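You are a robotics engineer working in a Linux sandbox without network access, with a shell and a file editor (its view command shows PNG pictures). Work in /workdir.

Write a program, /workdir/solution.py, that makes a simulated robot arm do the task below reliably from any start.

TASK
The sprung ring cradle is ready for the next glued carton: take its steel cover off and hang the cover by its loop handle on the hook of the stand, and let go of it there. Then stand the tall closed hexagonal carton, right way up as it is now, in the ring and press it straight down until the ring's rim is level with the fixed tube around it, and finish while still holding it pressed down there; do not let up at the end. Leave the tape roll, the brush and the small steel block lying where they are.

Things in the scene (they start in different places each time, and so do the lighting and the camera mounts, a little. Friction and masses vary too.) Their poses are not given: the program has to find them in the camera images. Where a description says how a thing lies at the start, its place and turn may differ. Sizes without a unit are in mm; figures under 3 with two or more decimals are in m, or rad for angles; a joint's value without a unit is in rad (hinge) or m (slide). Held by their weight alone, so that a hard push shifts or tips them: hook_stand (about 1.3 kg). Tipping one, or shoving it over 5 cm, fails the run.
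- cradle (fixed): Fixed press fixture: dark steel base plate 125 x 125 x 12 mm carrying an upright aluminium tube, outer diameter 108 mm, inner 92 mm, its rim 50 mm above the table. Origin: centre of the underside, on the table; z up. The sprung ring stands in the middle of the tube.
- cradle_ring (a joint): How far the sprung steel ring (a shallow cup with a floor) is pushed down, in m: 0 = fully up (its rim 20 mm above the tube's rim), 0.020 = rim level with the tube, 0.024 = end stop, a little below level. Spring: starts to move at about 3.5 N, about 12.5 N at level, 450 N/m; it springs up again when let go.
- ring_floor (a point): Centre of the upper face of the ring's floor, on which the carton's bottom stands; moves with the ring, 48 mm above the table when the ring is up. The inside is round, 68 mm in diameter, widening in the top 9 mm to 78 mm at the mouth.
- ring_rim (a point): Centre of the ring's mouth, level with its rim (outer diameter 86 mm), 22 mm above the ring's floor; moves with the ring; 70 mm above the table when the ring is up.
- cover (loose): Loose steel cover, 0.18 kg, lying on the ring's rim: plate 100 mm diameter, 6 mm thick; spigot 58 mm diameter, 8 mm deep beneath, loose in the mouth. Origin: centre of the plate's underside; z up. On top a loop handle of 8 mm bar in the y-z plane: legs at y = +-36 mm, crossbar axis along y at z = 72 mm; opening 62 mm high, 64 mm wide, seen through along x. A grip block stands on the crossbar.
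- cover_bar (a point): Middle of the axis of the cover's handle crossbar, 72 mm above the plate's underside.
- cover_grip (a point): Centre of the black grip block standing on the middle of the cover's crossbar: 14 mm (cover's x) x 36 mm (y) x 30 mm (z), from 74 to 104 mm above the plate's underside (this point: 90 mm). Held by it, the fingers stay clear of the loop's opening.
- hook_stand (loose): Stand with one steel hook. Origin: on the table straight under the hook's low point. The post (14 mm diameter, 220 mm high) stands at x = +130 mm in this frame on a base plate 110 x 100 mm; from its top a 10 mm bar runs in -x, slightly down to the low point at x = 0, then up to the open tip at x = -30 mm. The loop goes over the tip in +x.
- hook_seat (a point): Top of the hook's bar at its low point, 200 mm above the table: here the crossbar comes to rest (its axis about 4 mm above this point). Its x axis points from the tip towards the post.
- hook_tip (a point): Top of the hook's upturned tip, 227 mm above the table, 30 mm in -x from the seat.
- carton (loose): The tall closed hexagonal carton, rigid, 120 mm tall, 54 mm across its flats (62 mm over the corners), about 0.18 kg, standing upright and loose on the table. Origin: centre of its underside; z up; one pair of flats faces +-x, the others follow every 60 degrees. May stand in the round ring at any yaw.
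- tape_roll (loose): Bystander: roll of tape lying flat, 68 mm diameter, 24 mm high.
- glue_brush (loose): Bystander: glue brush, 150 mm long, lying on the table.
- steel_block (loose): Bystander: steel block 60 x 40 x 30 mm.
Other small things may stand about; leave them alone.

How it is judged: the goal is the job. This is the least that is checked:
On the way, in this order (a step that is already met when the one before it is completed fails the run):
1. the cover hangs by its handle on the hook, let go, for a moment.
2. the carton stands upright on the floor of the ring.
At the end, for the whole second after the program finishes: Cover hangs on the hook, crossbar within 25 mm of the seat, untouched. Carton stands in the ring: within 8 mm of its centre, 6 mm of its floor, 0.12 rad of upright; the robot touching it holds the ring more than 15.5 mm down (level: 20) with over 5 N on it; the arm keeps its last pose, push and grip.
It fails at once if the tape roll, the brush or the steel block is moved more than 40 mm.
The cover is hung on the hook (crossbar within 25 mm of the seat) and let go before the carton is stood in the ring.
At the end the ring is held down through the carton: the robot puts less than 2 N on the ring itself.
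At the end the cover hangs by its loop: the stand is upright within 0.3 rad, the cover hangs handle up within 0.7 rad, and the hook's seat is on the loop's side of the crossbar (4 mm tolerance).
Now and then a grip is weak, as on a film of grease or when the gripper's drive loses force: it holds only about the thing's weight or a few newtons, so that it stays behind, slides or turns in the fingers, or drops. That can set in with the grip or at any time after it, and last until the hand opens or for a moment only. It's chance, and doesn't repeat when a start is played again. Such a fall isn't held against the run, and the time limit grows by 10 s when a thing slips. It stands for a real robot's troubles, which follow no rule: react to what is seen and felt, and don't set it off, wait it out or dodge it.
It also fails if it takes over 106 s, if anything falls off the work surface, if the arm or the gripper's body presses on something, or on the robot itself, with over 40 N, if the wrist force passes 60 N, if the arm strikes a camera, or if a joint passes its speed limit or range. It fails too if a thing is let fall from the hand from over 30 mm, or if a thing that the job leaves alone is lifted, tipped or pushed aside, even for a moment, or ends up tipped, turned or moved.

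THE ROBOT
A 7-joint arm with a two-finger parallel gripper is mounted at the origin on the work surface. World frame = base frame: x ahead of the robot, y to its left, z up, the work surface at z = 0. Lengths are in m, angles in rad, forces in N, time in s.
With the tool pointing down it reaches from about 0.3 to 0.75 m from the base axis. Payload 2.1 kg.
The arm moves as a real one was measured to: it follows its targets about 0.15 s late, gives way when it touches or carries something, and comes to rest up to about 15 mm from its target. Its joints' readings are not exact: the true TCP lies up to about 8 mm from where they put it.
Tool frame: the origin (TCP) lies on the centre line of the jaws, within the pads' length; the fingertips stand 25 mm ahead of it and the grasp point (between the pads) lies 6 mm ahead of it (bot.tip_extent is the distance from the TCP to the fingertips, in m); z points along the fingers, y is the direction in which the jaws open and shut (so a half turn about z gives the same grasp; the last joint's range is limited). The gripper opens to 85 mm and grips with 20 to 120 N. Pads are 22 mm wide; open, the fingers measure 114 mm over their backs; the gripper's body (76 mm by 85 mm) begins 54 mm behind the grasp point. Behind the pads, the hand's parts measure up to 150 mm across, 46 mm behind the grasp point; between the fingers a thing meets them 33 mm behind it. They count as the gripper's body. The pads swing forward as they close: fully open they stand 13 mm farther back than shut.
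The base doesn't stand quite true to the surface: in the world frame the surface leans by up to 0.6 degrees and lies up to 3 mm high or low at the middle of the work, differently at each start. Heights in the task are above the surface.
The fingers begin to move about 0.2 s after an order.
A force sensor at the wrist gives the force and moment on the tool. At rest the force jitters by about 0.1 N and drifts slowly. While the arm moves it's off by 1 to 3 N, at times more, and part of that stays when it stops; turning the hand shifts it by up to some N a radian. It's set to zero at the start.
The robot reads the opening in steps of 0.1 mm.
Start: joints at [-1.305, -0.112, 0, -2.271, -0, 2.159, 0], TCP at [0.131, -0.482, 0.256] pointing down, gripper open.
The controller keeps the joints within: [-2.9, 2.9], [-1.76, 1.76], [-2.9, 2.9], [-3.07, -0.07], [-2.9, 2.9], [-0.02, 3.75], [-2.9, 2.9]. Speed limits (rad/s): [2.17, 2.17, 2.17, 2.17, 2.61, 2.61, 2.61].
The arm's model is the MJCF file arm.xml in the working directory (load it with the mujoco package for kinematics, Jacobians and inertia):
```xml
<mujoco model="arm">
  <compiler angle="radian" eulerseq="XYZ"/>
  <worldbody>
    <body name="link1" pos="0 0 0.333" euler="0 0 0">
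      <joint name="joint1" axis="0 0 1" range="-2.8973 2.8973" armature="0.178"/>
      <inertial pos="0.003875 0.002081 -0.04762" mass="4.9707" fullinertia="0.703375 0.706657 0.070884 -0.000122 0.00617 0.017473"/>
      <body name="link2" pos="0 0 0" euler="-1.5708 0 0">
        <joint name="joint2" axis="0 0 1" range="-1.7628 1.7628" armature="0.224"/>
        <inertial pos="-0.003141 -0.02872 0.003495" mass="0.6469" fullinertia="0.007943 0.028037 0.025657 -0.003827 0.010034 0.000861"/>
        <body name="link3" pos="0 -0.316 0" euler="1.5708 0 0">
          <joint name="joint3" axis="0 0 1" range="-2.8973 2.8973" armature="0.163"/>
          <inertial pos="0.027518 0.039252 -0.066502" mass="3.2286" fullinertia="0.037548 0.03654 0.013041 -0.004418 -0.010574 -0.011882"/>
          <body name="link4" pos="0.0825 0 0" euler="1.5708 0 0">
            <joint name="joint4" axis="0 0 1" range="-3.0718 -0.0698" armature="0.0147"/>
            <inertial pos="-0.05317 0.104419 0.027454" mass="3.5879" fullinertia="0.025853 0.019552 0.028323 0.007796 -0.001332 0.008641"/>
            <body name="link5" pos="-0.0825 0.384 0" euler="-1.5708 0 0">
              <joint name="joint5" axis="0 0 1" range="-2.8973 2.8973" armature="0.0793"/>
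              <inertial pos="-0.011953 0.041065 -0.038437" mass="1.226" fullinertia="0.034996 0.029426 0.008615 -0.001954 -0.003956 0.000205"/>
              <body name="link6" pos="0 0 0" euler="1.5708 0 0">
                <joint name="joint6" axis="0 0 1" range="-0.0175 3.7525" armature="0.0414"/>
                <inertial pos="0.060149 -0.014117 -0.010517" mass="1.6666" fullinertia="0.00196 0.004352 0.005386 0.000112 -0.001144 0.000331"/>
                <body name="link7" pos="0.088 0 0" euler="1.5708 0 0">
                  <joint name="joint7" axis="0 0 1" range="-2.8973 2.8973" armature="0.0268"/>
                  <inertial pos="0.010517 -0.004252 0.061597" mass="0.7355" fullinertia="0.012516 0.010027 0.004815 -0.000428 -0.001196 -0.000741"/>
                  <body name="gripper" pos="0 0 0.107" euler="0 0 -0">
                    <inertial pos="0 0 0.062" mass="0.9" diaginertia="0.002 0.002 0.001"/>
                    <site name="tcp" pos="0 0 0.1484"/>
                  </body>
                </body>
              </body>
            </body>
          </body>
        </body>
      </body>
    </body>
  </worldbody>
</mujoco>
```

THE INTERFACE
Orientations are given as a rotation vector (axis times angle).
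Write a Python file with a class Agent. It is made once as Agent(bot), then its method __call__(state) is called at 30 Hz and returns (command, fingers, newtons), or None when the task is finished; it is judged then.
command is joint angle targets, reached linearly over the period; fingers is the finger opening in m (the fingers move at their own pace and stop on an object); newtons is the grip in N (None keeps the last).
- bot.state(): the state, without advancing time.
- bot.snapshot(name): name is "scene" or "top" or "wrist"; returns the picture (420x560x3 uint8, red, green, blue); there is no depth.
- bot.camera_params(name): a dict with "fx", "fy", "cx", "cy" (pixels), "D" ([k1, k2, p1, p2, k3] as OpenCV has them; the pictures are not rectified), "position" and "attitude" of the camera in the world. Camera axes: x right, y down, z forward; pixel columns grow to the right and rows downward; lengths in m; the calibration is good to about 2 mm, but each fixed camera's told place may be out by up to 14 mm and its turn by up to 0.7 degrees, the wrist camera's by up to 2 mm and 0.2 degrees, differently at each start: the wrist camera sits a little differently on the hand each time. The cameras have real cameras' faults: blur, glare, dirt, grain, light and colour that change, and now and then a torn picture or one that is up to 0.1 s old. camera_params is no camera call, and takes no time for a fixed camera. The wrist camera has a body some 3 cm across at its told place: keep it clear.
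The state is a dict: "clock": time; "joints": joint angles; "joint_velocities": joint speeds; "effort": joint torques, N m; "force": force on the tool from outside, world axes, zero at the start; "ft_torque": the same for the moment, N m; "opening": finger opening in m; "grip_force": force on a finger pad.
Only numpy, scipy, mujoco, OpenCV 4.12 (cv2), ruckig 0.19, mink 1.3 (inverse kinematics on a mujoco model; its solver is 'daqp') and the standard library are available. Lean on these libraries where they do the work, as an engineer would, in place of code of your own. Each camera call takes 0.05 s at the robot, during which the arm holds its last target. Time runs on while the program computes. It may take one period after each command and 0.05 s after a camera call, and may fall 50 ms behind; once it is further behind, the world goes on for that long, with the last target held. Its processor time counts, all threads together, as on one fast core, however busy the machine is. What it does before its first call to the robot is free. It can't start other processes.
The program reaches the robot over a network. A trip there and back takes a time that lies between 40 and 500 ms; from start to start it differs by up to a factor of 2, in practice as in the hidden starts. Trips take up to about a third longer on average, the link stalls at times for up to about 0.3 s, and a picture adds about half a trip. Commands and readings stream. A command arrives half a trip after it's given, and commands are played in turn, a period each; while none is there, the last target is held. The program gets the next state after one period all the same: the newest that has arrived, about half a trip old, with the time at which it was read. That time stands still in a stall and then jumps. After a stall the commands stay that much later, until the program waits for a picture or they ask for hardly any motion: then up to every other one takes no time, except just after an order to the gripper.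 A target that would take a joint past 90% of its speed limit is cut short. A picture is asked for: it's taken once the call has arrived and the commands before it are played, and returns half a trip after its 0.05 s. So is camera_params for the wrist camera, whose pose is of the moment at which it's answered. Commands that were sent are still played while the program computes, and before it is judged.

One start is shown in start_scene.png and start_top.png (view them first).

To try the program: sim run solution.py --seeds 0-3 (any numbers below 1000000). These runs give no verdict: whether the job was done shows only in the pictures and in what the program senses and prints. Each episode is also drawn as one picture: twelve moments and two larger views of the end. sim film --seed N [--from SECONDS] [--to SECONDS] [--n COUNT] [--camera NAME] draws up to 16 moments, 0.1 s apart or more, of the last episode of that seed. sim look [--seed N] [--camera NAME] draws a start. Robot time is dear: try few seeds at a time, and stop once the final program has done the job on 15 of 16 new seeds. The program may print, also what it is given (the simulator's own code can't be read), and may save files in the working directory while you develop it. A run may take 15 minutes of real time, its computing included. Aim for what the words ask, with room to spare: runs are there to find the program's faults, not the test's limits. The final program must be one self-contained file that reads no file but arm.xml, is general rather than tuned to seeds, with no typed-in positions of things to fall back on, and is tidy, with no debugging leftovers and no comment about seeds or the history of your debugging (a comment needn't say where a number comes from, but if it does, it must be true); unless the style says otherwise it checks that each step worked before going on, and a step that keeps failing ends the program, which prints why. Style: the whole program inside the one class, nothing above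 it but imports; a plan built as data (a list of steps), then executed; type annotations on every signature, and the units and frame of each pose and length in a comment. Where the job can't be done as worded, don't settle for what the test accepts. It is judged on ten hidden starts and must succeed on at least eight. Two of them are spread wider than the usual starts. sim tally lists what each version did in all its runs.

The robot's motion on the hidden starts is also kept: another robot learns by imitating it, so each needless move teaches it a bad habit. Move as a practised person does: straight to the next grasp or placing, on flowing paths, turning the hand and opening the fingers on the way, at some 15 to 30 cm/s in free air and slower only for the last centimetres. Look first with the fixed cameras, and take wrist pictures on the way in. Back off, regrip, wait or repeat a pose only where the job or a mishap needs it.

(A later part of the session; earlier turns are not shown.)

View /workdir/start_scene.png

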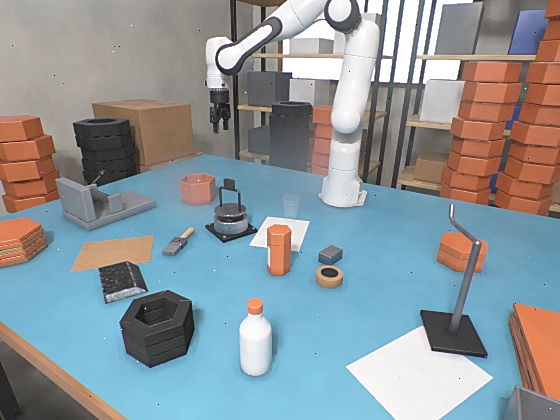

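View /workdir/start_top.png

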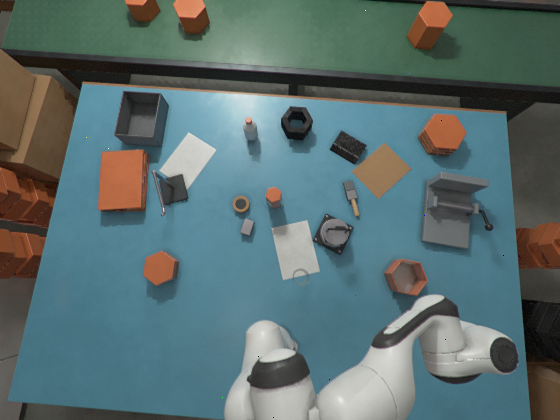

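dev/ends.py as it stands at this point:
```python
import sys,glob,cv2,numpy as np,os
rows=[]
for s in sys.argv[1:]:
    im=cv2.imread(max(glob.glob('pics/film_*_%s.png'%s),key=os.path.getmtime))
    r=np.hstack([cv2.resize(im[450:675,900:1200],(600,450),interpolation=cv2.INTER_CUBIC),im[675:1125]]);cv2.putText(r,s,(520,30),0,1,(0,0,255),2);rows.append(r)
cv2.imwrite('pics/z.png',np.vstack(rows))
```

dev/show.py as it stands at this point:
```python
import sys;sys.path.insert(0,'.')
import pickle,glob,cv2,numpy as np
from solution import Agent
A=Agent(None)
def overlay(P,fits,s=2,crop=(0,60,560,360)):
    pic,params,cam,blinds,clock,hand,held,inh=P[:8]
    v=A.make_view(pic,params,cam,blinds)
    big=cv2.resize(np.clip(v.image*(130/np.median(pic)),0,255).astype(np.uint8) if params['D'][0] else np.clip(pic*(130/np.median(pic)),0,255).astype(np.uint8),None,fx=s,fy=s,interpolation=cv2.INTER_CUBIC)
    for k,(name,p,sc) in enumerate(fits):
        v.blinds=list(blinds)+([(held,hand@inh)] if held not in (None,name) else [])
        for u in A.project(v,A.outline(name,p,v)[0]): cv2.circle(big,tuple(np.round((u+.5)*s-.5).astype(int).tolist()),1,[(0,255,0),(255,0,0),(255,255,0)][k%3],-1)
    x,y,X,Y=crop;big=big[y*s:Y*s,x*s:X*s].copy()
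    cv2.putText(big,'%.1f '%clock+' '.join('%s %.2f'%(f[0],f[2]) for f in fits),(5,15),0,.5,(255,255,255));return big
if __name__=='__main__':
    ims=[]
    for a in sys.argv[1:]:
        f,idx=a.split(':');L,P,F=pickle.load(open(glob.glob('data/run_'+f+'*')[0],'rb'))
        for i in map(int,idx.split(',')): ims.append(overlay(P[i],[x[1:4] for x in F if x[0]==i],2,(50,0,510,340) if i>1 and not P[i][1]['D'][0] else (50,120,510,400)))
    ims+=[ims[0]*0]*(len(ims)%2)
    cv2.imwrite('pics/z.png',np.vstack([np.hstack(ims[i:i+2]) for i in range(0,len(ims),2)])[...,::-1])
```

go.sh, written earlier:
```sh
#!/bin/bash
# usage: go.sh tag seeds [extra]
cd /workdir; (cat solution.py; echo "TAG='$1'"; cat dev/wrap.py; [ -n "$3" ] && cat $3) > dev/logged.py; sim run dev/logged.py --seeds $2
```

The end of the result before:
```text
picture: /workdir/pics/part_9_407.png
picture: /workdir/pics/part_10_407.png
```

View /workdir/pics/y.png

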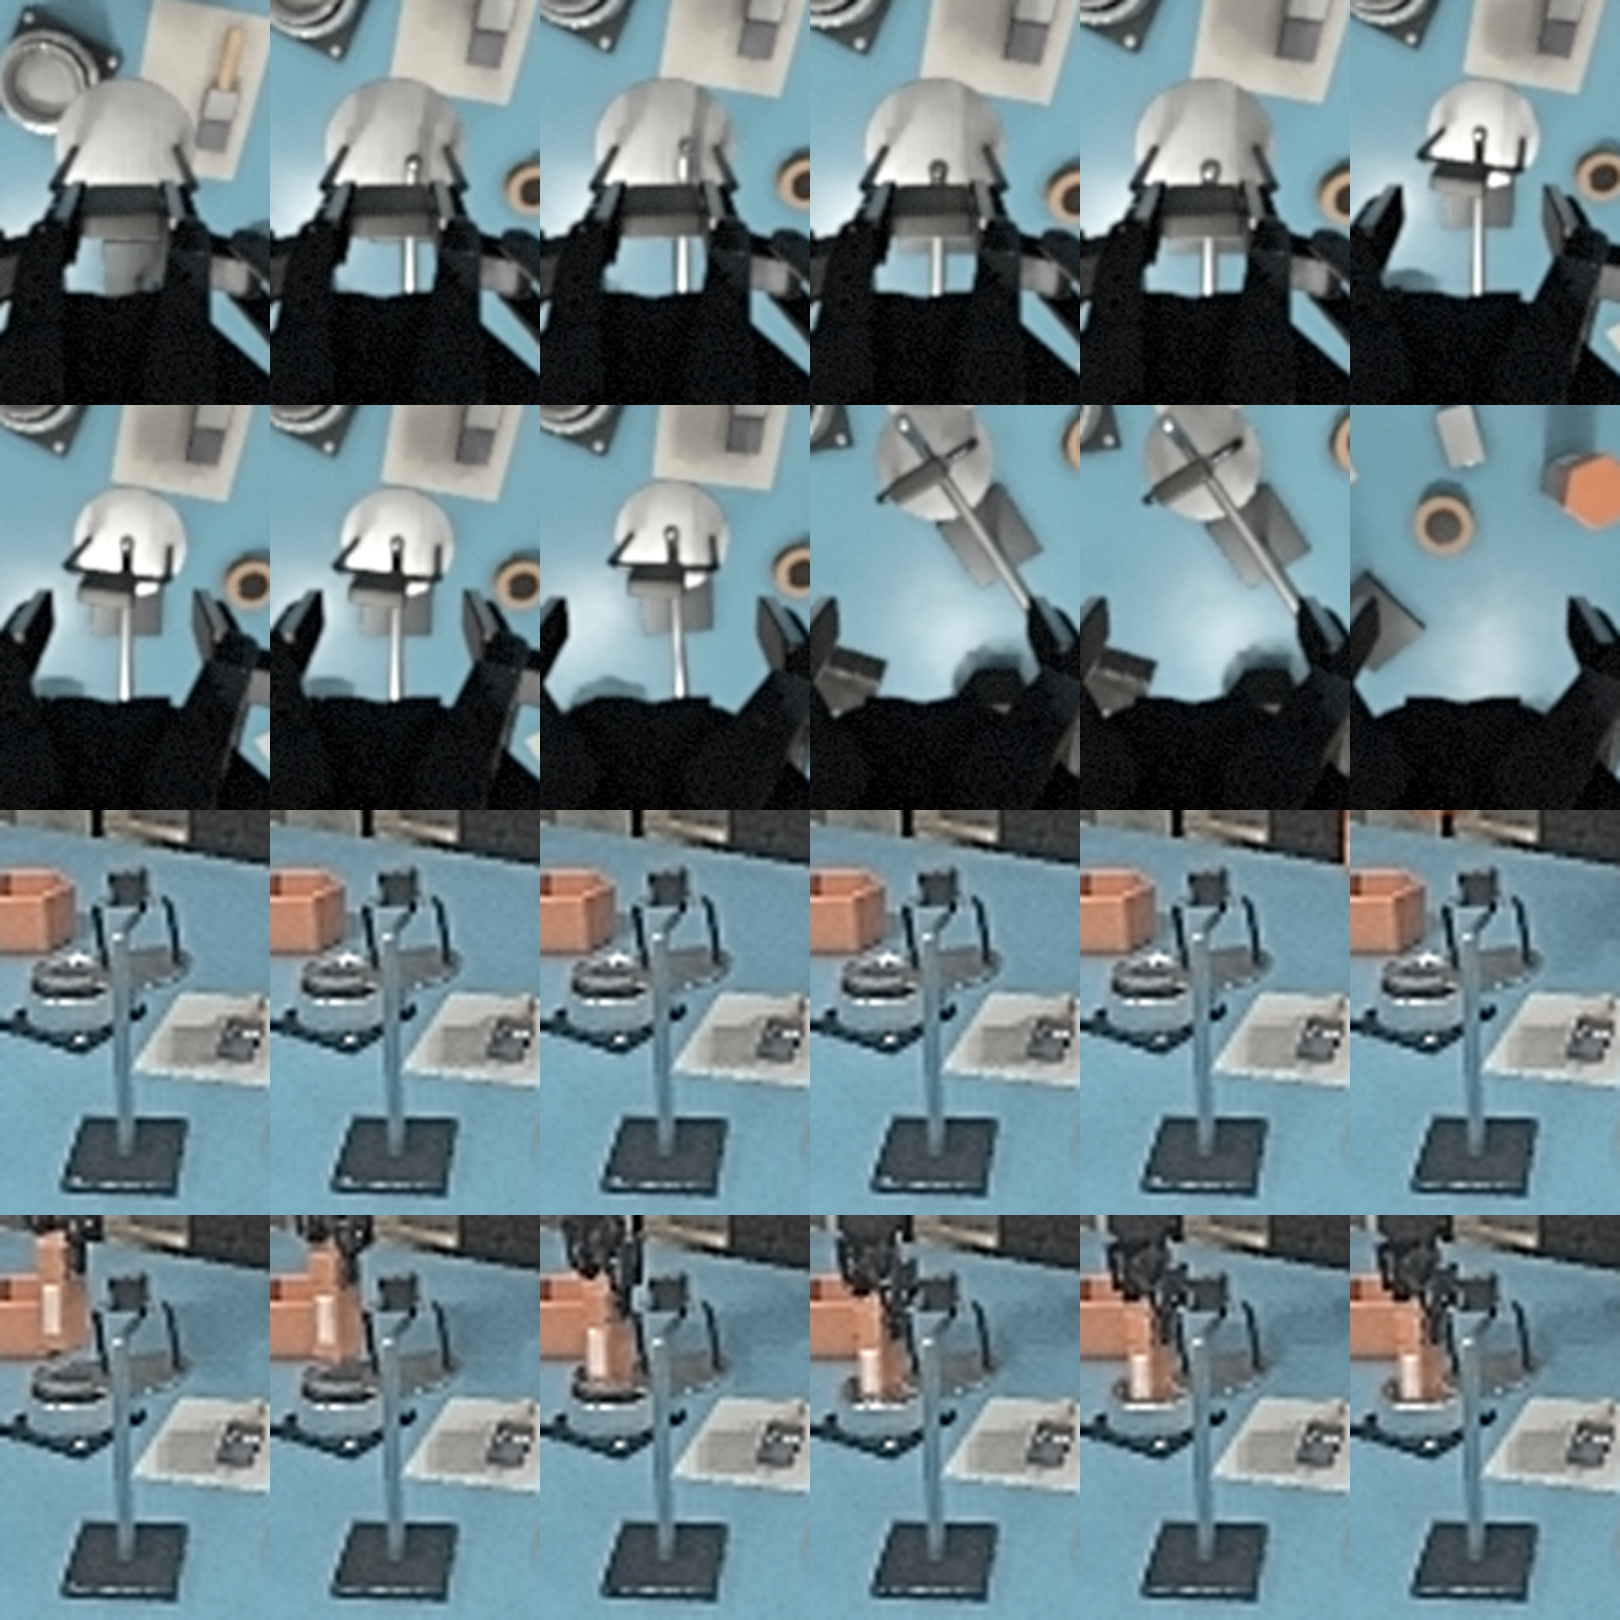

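```bash
cd /workdir && sim run solution.py --seeds 408-411 && python dev/ends.py 408 409 410 411
```

View /workdir/pics/z.png

```text
seed 408: ran (16.5 s, 2.14 s of it while the program computed)
  peaks (forces smoothed over 0.04 s; joint_speed as a share of its limit): {'wrist_N': 11.84, 'joint_speed': 0.32}
  printed:
    14.9 s: could not hang the cover: the crossbar did not come to rest on the hook
    14.9 s: could not hang the cover: the cover bumped into the hook
    14.9 s: could not hang the cover: the cover bumped into the hook
    14.9 s: could not hang the cover: the cover bumped into the hook
    Giving up: 'hang the cover' failed 4 times.
seed 409: ran (33.9 s, 2.58 s of it while the program computed)
  peaks (forces smoothed over 0.04 s; joint_speed as a share of its limit): {'wrist_N': 10.8, 'joint_speed': 0.44}
  printed:
    Done: the cover hangs 1 mm off centre on the hook, and the carton holds the ring down with 12.4 N.
seed 410: ran (31.22 s, 2.55 s of it while the program computed)
  peaks (forces smoothed over 0.04 s; joint_speed as a share of its limit): {'wrist_N': 10.93, 'joint_speed': 0.26}
  printed:
    Done: the cover hangs 3 mm off centre on the hook, and the carton holds the ring down with 12.9 N.
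seed 411: ran (32.43 s, 2.92 s of it while the program computed)
  peaks (forces smoothed over 0.04 s; joint_speed as a share of its limit): {'wrist_N': 10.85, 'joint_speed': 0.38}
  printed:
    Done: the cover hangs 2 mm off centre on the hook, and the carton holds the ring down with 13.3 N.
seed 408 drawn, picture: /workdir/pics/film_71_408.png
seed 409 drawn, picture: /workdir/pics/film_71_409.png
seed 410 drawn, picture: /workdir/pics/film_71_410.png
seed 411 drawn, picture: /workdir/pics/film_71_411.png
4 run
```

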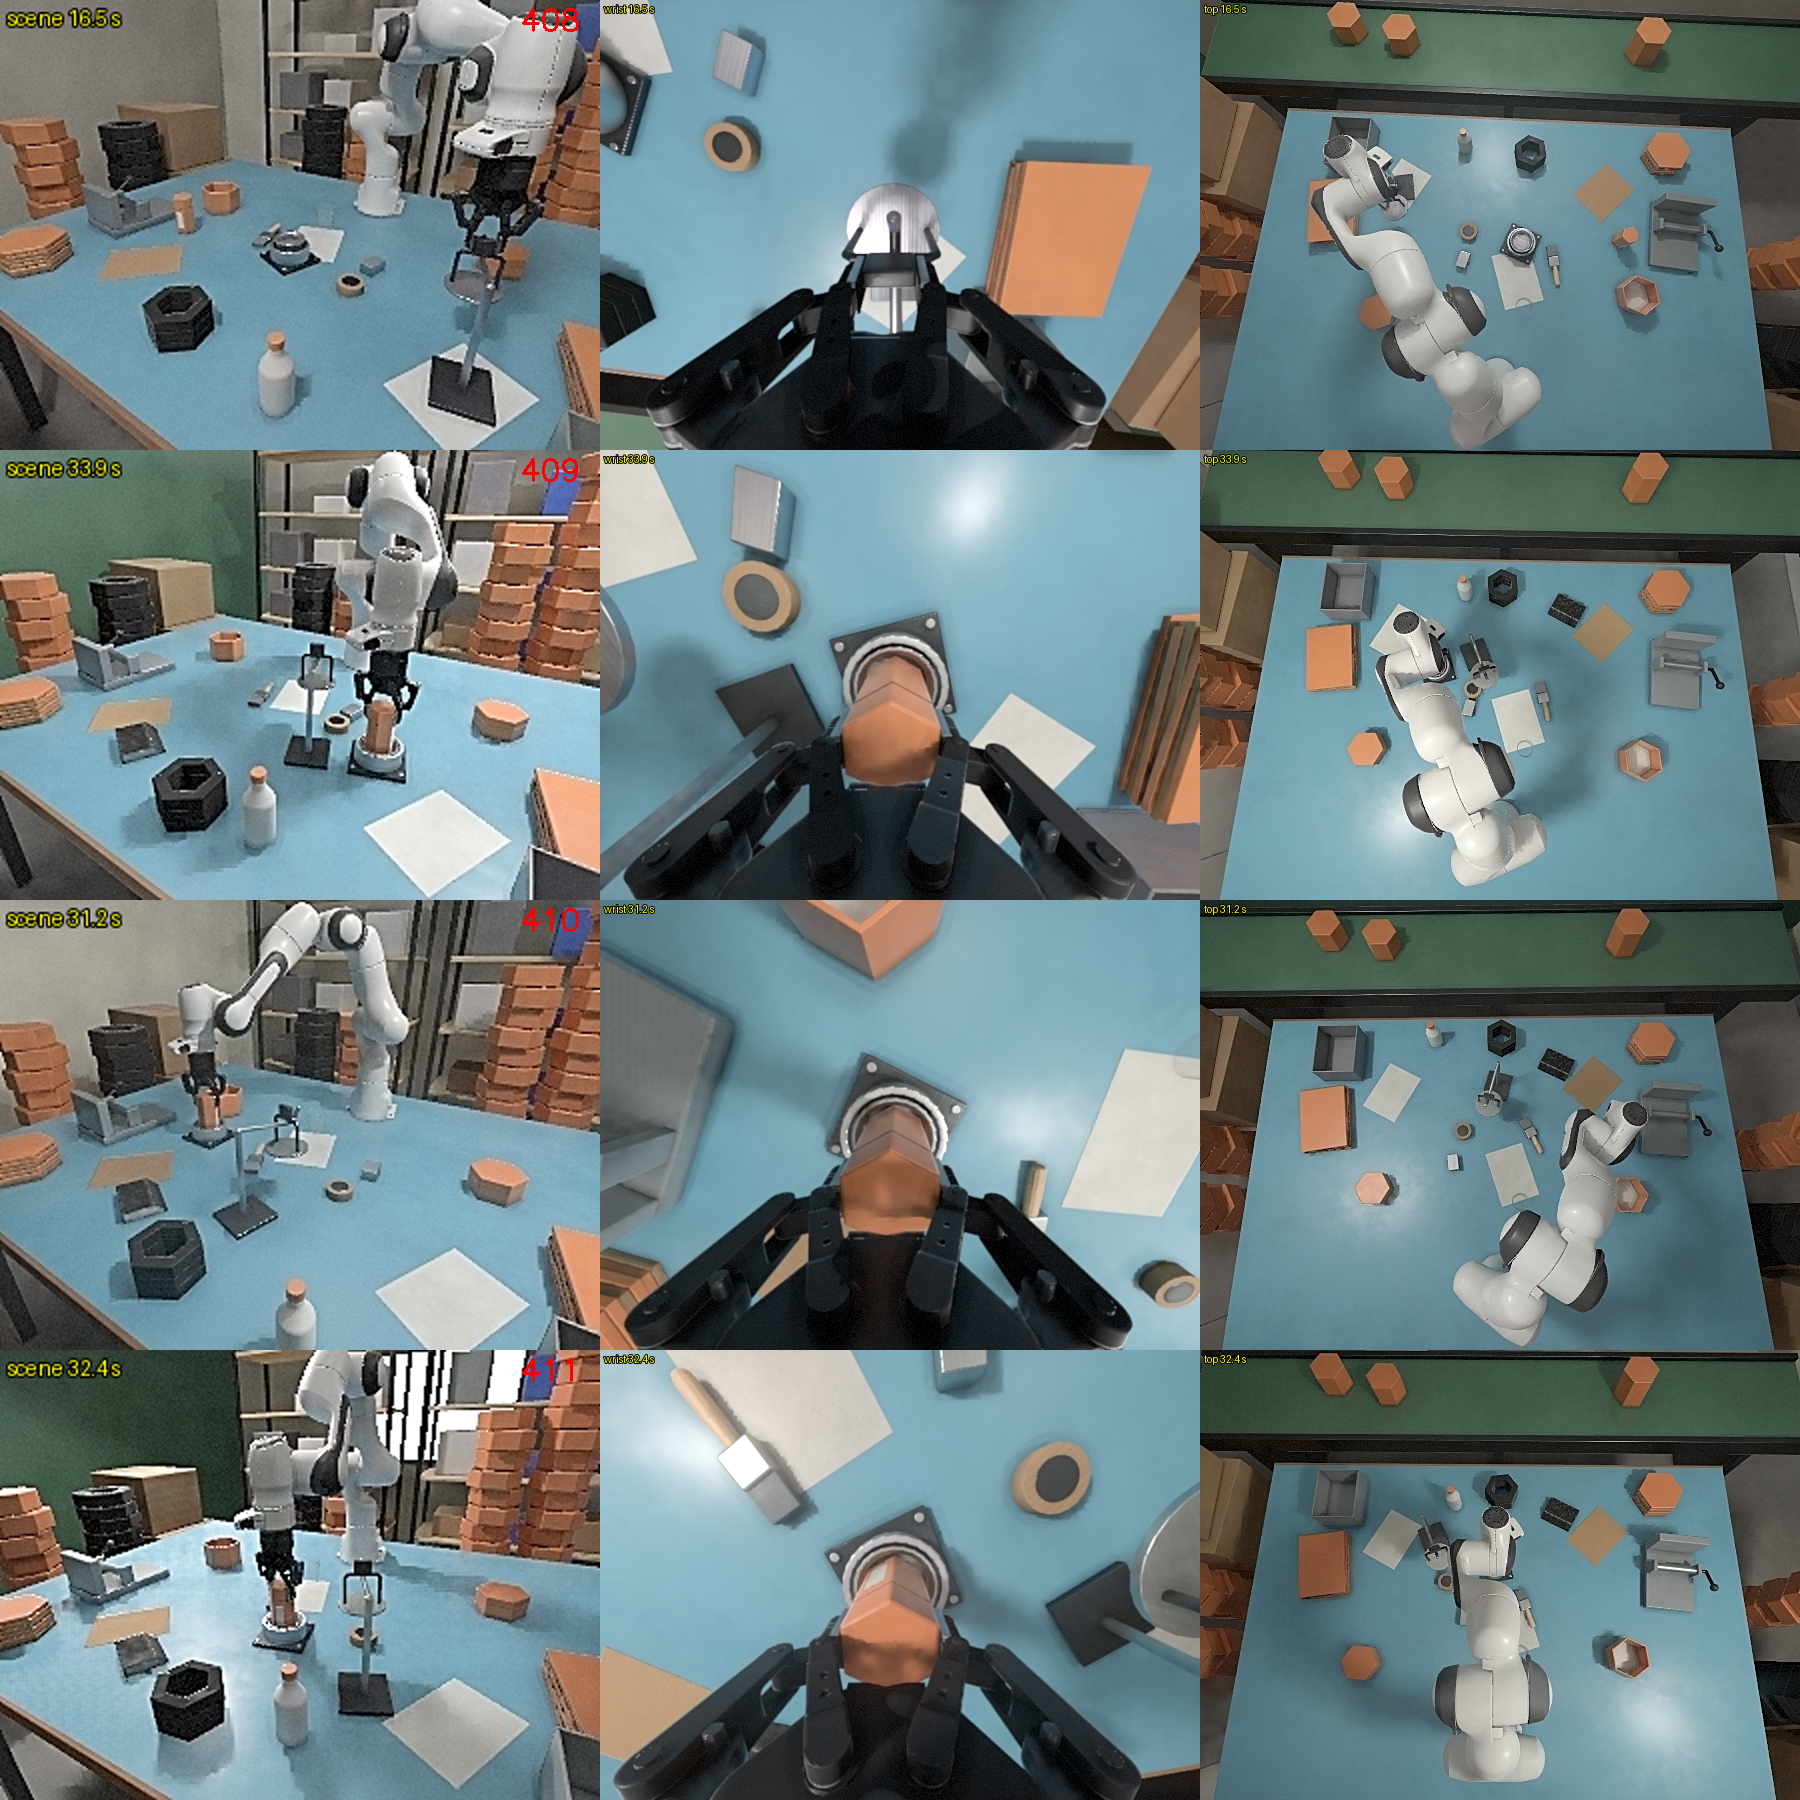

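```bash
cd /workdir && dev/go.sh g 407-408; ls data | grep run_g
```

```text
seed 407: ran (34.71 s, 4.77 s of it while the program computed)
  peaks (forces smoothed over 0.04 s; joint_speed as a share of its limit): {'wrist_N': 11.15, 'joint_speed': 0.44}
  printed:
      0.0 #1 cover 0.54 [ -6   1   1   0   0 256] z 70.6 tilt 0.00
      6.0 #2 covered cradle 0.68 [ 1 -2  4 -7 -2  5] z 3.6 tilt 0.01
      6.0 #2 handle 0.72 [-1  2 -2 -2  2  2] z 71.1 tilt 0.00
      #3 in hand [-1  1  0 -3 -5 -1] grip 61
      10.2 #3 stand 0.55 [-5 -8 -8 15 -1  5] z -4.6 tilt 0.02
      #4 in hand [-1  1  0 -3 -3  0] grip 61
      #4 hook [ 0.   9.6  0.   0.   0.  24.1] stand z 1.1
      release: bar [ 5.3 -0.9 -0. ] stand z 3.5 push [0.9 0.6 2. ]
      16.9 #5 cover 0.62 [ 15   7  -2  84  13 -94] z 133.0 tilt 0.08
      #5 hook [  0.    2.    0.    0.    0.  -31.5] stand z 3.5
      hangs? [14.9 -8.2 -2.8]
    16.9 s: could not hang the cover: it hangs askew or off the seat
      16.9 #6 handle 0.61 [-7  0 -1  0  0  0] z 70.5 tilt 0.00
      16.9 #6 handle 0.15 [-7 -4  1  0  0 82] z 71.0 tilt 0.00
      16.9 #6 cover 0.30 [   -5    14     3   -11   123 -1455] z 76.3 tilt 0.11
      16.9 #6 cover 0.59 [ 10  13  -3 114  40 115] z 132.1 tilt 0.12
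      #6 scene: 0.38 [ 287. -158.] t0.4 | 0.37 [ 282. -162.] t0.4 | 0.08 [ 448. -117.] t0.4 | 0.05 [678.  64.] t0.4 |
      #7 found cover 0.56 [510.3 -69.  132. ] tilt 0.13
      hangs? [13.7 -7.4 -4.1]
      23.5 #8 carton 0.73 [  6   5  -4  -2  -9 -21] z -0.6 tilt 0.01
      #9 in hand [-3  1  1  7  5  0] grip 62
      29.6 #9 cradle 0.73 [ 0  0 -1 -9 -5  5] z 0.8 tilt 0.01
    Done: the cover hangs 7 mm off centre on the hook, and the carton holds the ring down with 12.9 N.
      end: push [-0.7  1.4 12.9] depth 32.9 lag 12 grip 61
    data/run_g_2390_0101.pkl
seed 408: ran (31.87 s, 2.74 s of it while the program computed)
  peaks (forces smoothed over 0.04 s; joint_speed as a share of its limit): {'wrist_N': 10.55, 'joint_speed': 0.36}
  printed:
      0.0 #1 cover 0.67 [  -5   16    0    0    0 -141] z 69.7 tilt 0.00
      6.1 #2 covered cradle 0.65 [15 -9 -6 -2 -1 16] z -6.3 tilt 0.00
      6.1 #2 handle 0.73 [-1  1  4 -1  2  5] z 67.8 tilt 0.00
      #3 in hand [-2  2  0  0 -2  1] grip 62
      10.6 #3 stand 0.64 [-3  1  4 -3 -4  1] z -2.1 tilt 0.01
      #4 in hand [-2  2  0  1 -2  1] grip 62
      #4 hook [ 0.  -5.6  0.   0.   0.   1.7] stand z -5.0
      release: bar [ 3.9  0.6 -0. ] stand z 3.9 push [-1.6 -0.6  6.1]
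      16.9 #5 cover 0.64 [ 5  0  0  1 -4 22] z 135.8 tilt 0.00
      #5 hook [0.  0.3 0.  0.  0.  5.1] stand z 3.9
      hangs? [ 4.7 -0.9 -0.1]
      21.7 #6 carton 0.80 [-8 -2  3 -9 -1 -8] z -3.4 tilt 0.01
      #7 in hand [ 0  2 -1  0 -2  1] grip 34
      27.0 #7 cradle 0.80 [-1  1  5 -9 -1 -8] z -3.0 tilt 0.01
    Done: the cover hangs 1 mm off centre on the hook, and the carton holds the ring down with 12.7 N.
      end: push [-1.2  0.6 12.7] depth 29.8 lag 13 grip 32
    data/run_g_2490_0091.pkl
seed 407 drawn, picture: /workdir/pics/film_73_407.png
seed 408 drawn, picture: /workdir/pics/film_73_408.png
2 run
run_g_2390_0101.pkl
run_g_2490_0091.pkl
```

```bash
cd /workdir && python dev/show.py g_2390:3,4,5 g_2490_0091:2,3,4
```

View /workdir/pics/z.png

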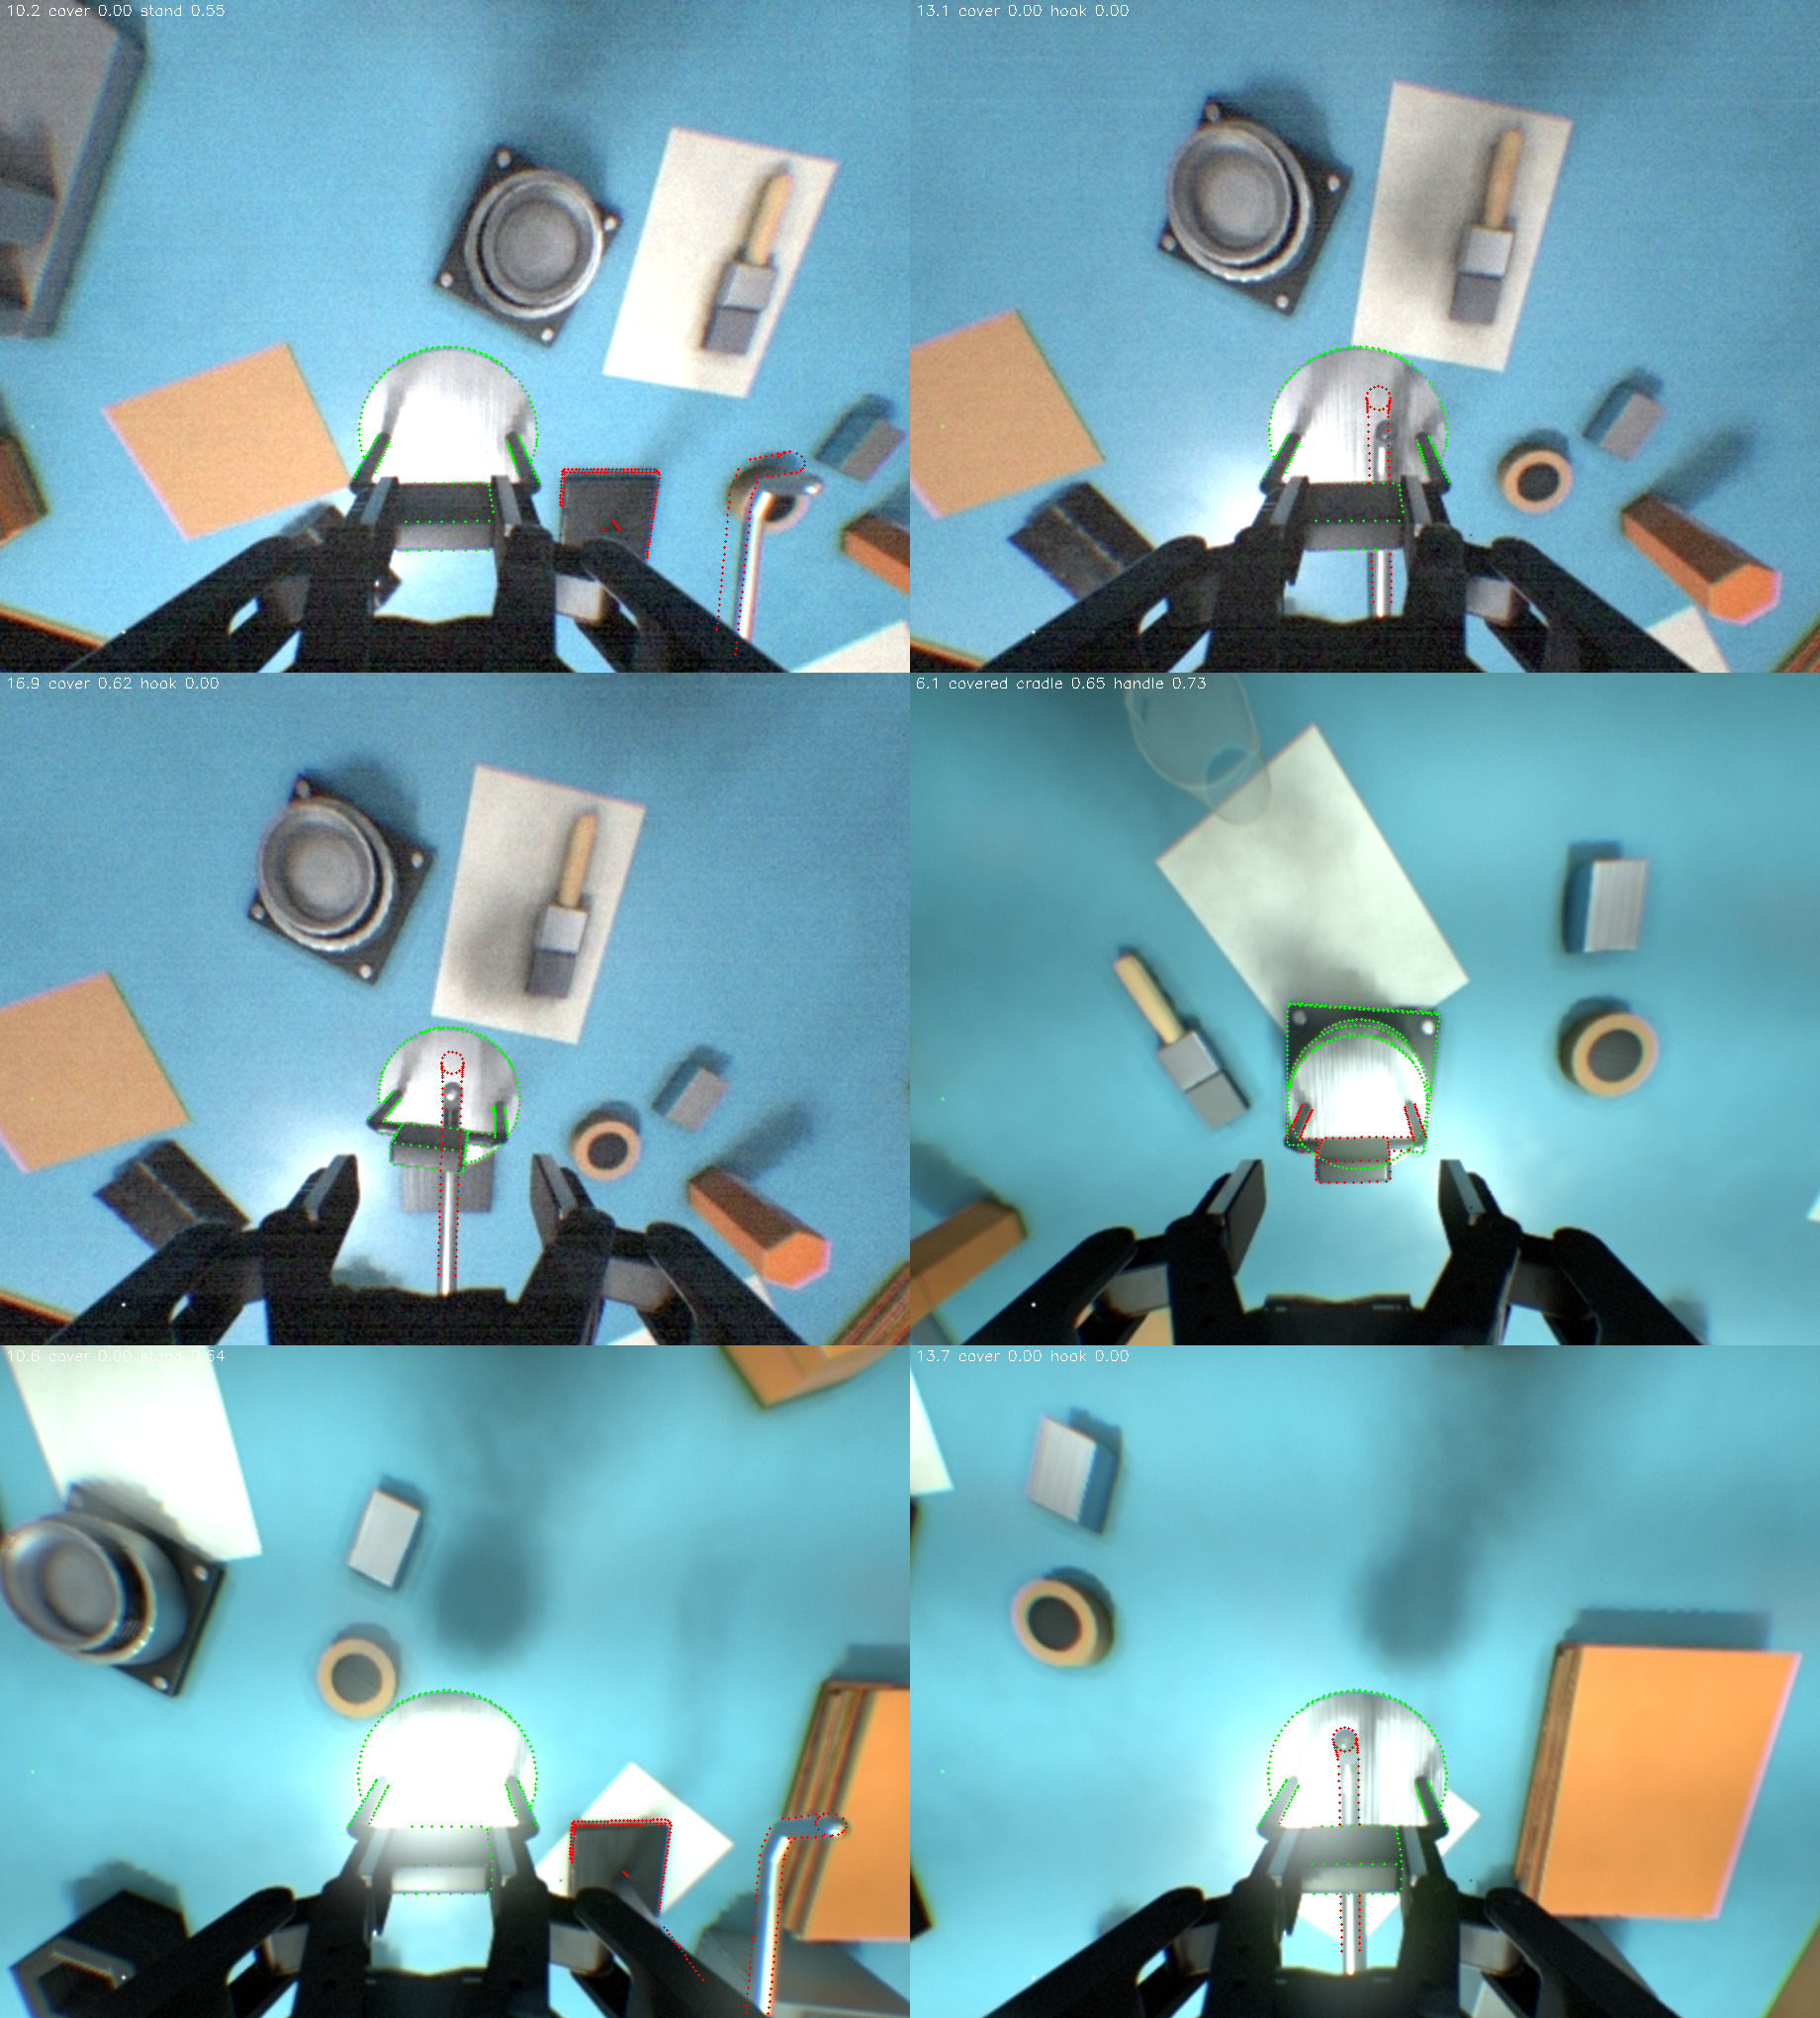

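```bash
cd /workdir && cat > dev/t27.py <<'E'
import sys;sys.path.insert(0,'dev');sys.path.insert(0,'.')
from show import *
np.set_printoptions(precision=1,suppress=True,linewidth=220,sign='+')
R=[];ims=[]
for f in sorted(glob.glob('data/run_[d-z]*')):
    if 'iD' in f: continue
    L,P,F=pickle.load(open(f,'rb'))
    for i in sorted({x[0] for x in F if x[1]=='stand'}):
        if i+2>=len(P) or P[i+1][6]!='cover' or P[i+2][6]: continue
        touch=P[i+2][8]['stand'][2,3]
        p=P[i];A.hand,A.held,A.as_gripped=p[5:8];A.poses=dict(p[8]);v=A.make_view(*p[:4]);A.measure_in_hand(v);d=A.without_highlights(v)
        st=A.upright(A.locate('stand',[A.raised(A.poses['stand'],h) for h in (-.006,0,.006)],d,.036,A.ALIGNED),.2)
        hk,sc=A.best_fit('hook',[st],d,A.grid(.02),(.005,.005,1e-4,1e-4,1e-4,.01))
        hk2,sc2=A.best_fit('hook',[A.poses['stand']],d,A.grid(.036),(.005,.005,1e-4,1e-4,1e-4,.01))
        ims.append(overlay(p,[('hook',st,0),('hook',hk,sc)],1,(0,150,560,420)))
        ray=hk[:3,3]+[0,0,.2]-v.eye;cz=A.poses['cradle'][2,3]
        p=P[i+1];A.hand,A.held,A.as_gripped=p[5:8];A.poses['stand']=hk;v2=A.make_view(*p[:4]);A.fit_threaded(v2)
        dy=(np.linalg.inv(hk)@A.poses['stand'])[1,3];tri=hk[2,3]+dy*ray[2]/(ray@hk[:3,1])
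        R.append(np.array([touch,cz,st[2,3],tri,dy])*1e3);print(f[9:16],R[-1],'hook refit %.2f'%sc,(np.linalg.inv(st)@hk)[:2,3]*1e3,'alone %.2f'%sc2,(np.linalg.inv(hk)@hk2)[:3,3]*1e3,'ray',ray@hk[:3,:3]*1e3)
R=np.array(R);t=R[:,0]
for n,e in dict(zero=0*t,cradle=R[:,1],side=R[:,2],tri=R[:,3],now=.7*R[:,1]+.3*R[:,2],third=(R[:,1]+R[:,2])/3,halfside=R[:,2]/2,halftri=R[:,3]/2,tri_cr=(R[:,3]+R[:,1])/3,tri7=.7*R[:,3]).items(): print(n,'bias %.1f sd %.1f range %.1f %.1f'%((t-e).mean(),(t-e).std(),(t-e).min(),(t-e).max()))
ims+=[ims[0]*0]*(-len(ims)%3)
cv2.imwrite('pics/z.png',np.vstack([np.hstack(ims[i:i+3]) for i in range(0,len(ims),3)])[...,::-1])
E
python dev/t27.py
```

View /workdir/pics/z.png

```text
d_2485_ [+2.8 +2.7 +4.5 +5.2 +0.7] hook refit 0.30 [+0.4 +0.6] alone 0.32 [+0.9 -1.9 -1.8] ray [+112.2 -184.6 -190. ]
d_2522_ [+1.3 -1.5 +0.7 -3.5 +3.6] hook refit 0.38 [-0.1 +0. ] alone 0.37 [+1.1 +1.9 -2.2] ray [+113.5 +160.2 -189.7]
d_2556_ [+4.9 +4.1 -3.2 +6.2 +9. ] hook refit 0.65 [-0.1 -0.1] alone 0.66 [-3.4 +6.9 +7.4] ray [+112.5 -188.1 -198. ]
d_2847_ [+4.5 +5.  +7.4 +1.6 +4.8] hook refit 0.40 [-0.  -0.1] alone 0.38 [+1.2 +2.1 -2.4] ray [+118.9 +159.4 -190.5]
e_2396_ [+0.1 +0.7 +3.8 +8.1 +4.1] hook refit 0.36 [-0.1 -4.2] alone 0.45 [+1.6 +0.1 -3.1] ray [+112.4 -180.  -187.9]
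e_2490_ [+8.  +7.3 +4.  +3.  +0.9] hook refit 0.54 [-0.3 +0. ] alone 0.51 [-1.6 -2.6 +3.2] ray [+109.1 +165.7 -194.3]
e_2837_ [ +8.1  +1.6 +10.   +8.5  +1.4] hook refit 0.35 [-0.2 +0. ] alone 0.41 [ +4.4 +12.5  -8.4] ray [+117.3 +169.2 -181.8]
e_2882_ [+2.8 -3.  -4.1 +1.6 -5.2] hook refit 0.43 [+0. +0.] alone 0.42 [-0.6 -0.9 +1.1] ray [+123.3 +176.  -193.1]
f_2396_ [ +4.1  +3.  +10.4  -0.9  +9.6] hook refit 0.02 [-9.7 -0.7] alone 0.04 [+3.2 +7.  -7.4] ray [+101.  +155.3 -182.4]
g_2390_ [+3.5 +3.6 -4.6 -1.9 -2.3] hook refit 0.36 [+11.1 +10.1] alone 0.29 [-4.4 -6.7 +8.2] ray [+118.2 +167.4 -198.5]
g_2490_ [+3.9 -6.3 -2.1 +4.2 -5.8] hook refit 0.43 [+0.1 +3.1] alone 0.44 [+2.9 +3.9 -4.2] ray [+113.9 +169.1 -186.8]
iA_2655 [+9.2 +1.1 +5.5 +6.9 -1.3] hook refit 0.65 [-0.2 +0. ] alone 0.66 [+2.3 +3.9 -4.4] ray [+118.2 +165.  -186.1]
iA_2783 [+5.2 +4.8 +3.6 +8.9 +5.2] hook refit 0.36 [-0.4 -5. ] alone 0.29 [-0.2 +6.1 +1.3] ray [+114.  -181.3 -188.1]
iB_2541 [+4.7 +2.  +5.3 +6.4 +1. ] hook refit 0.24 [-0.1 -0.2] alone 0.25 [+1.2 -2.2 -2.6] ray [+113.7 -176.5 -190. ]
iC_2485 [+3.1 +2.4 +2.3 +5.4 +3. ] hook refit 0.30 [+0.4 +0.3] alone 0.30 [-0.  +0.1 +0. ] ray [+113.2 -187.1 -192. ]
iE_2267 [ +6.5  +2.2  +8.2 +10.4  -2. ] hook refit 0.37 [+0.4 +5.9] alone 0.40 [+3.6 +5.6 -6.1] ray [+123.2 +169.9 -185.9]
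iF_2267 [ +8.3  +4.1  +9.9 +11.   -1. ] hook refit 0.38 [-0.2 +5.7] alone 0.41 [+3.4 +5.  -5.8] ray [+122.2 +168.9 -186. ]
zero bias 4.8 sd 2.5 range 0.1 9.2
cradle bias 2.8 sd 3.2 range -0.6 10.2
side bias 1.2 sd 4.2 range -6.3 8.1
tri bias 0.0 sd 3.7 range -8.0 5.4
now bias 2.3 sd 2.8 range -1.5 8.9
third bias 2.9 sd 2.3 range -1.4 7.0
halfside bias 3.0 sd 2.5 range -1.8 6.5
halftri bias 2.4 sd 2.4 range -4.0 6.5
tri_cr bias 2.5 sd 2.1 range -2.9 6.6
tri7 bias 1.4 sd 2.8 range -5.6 5.9
```

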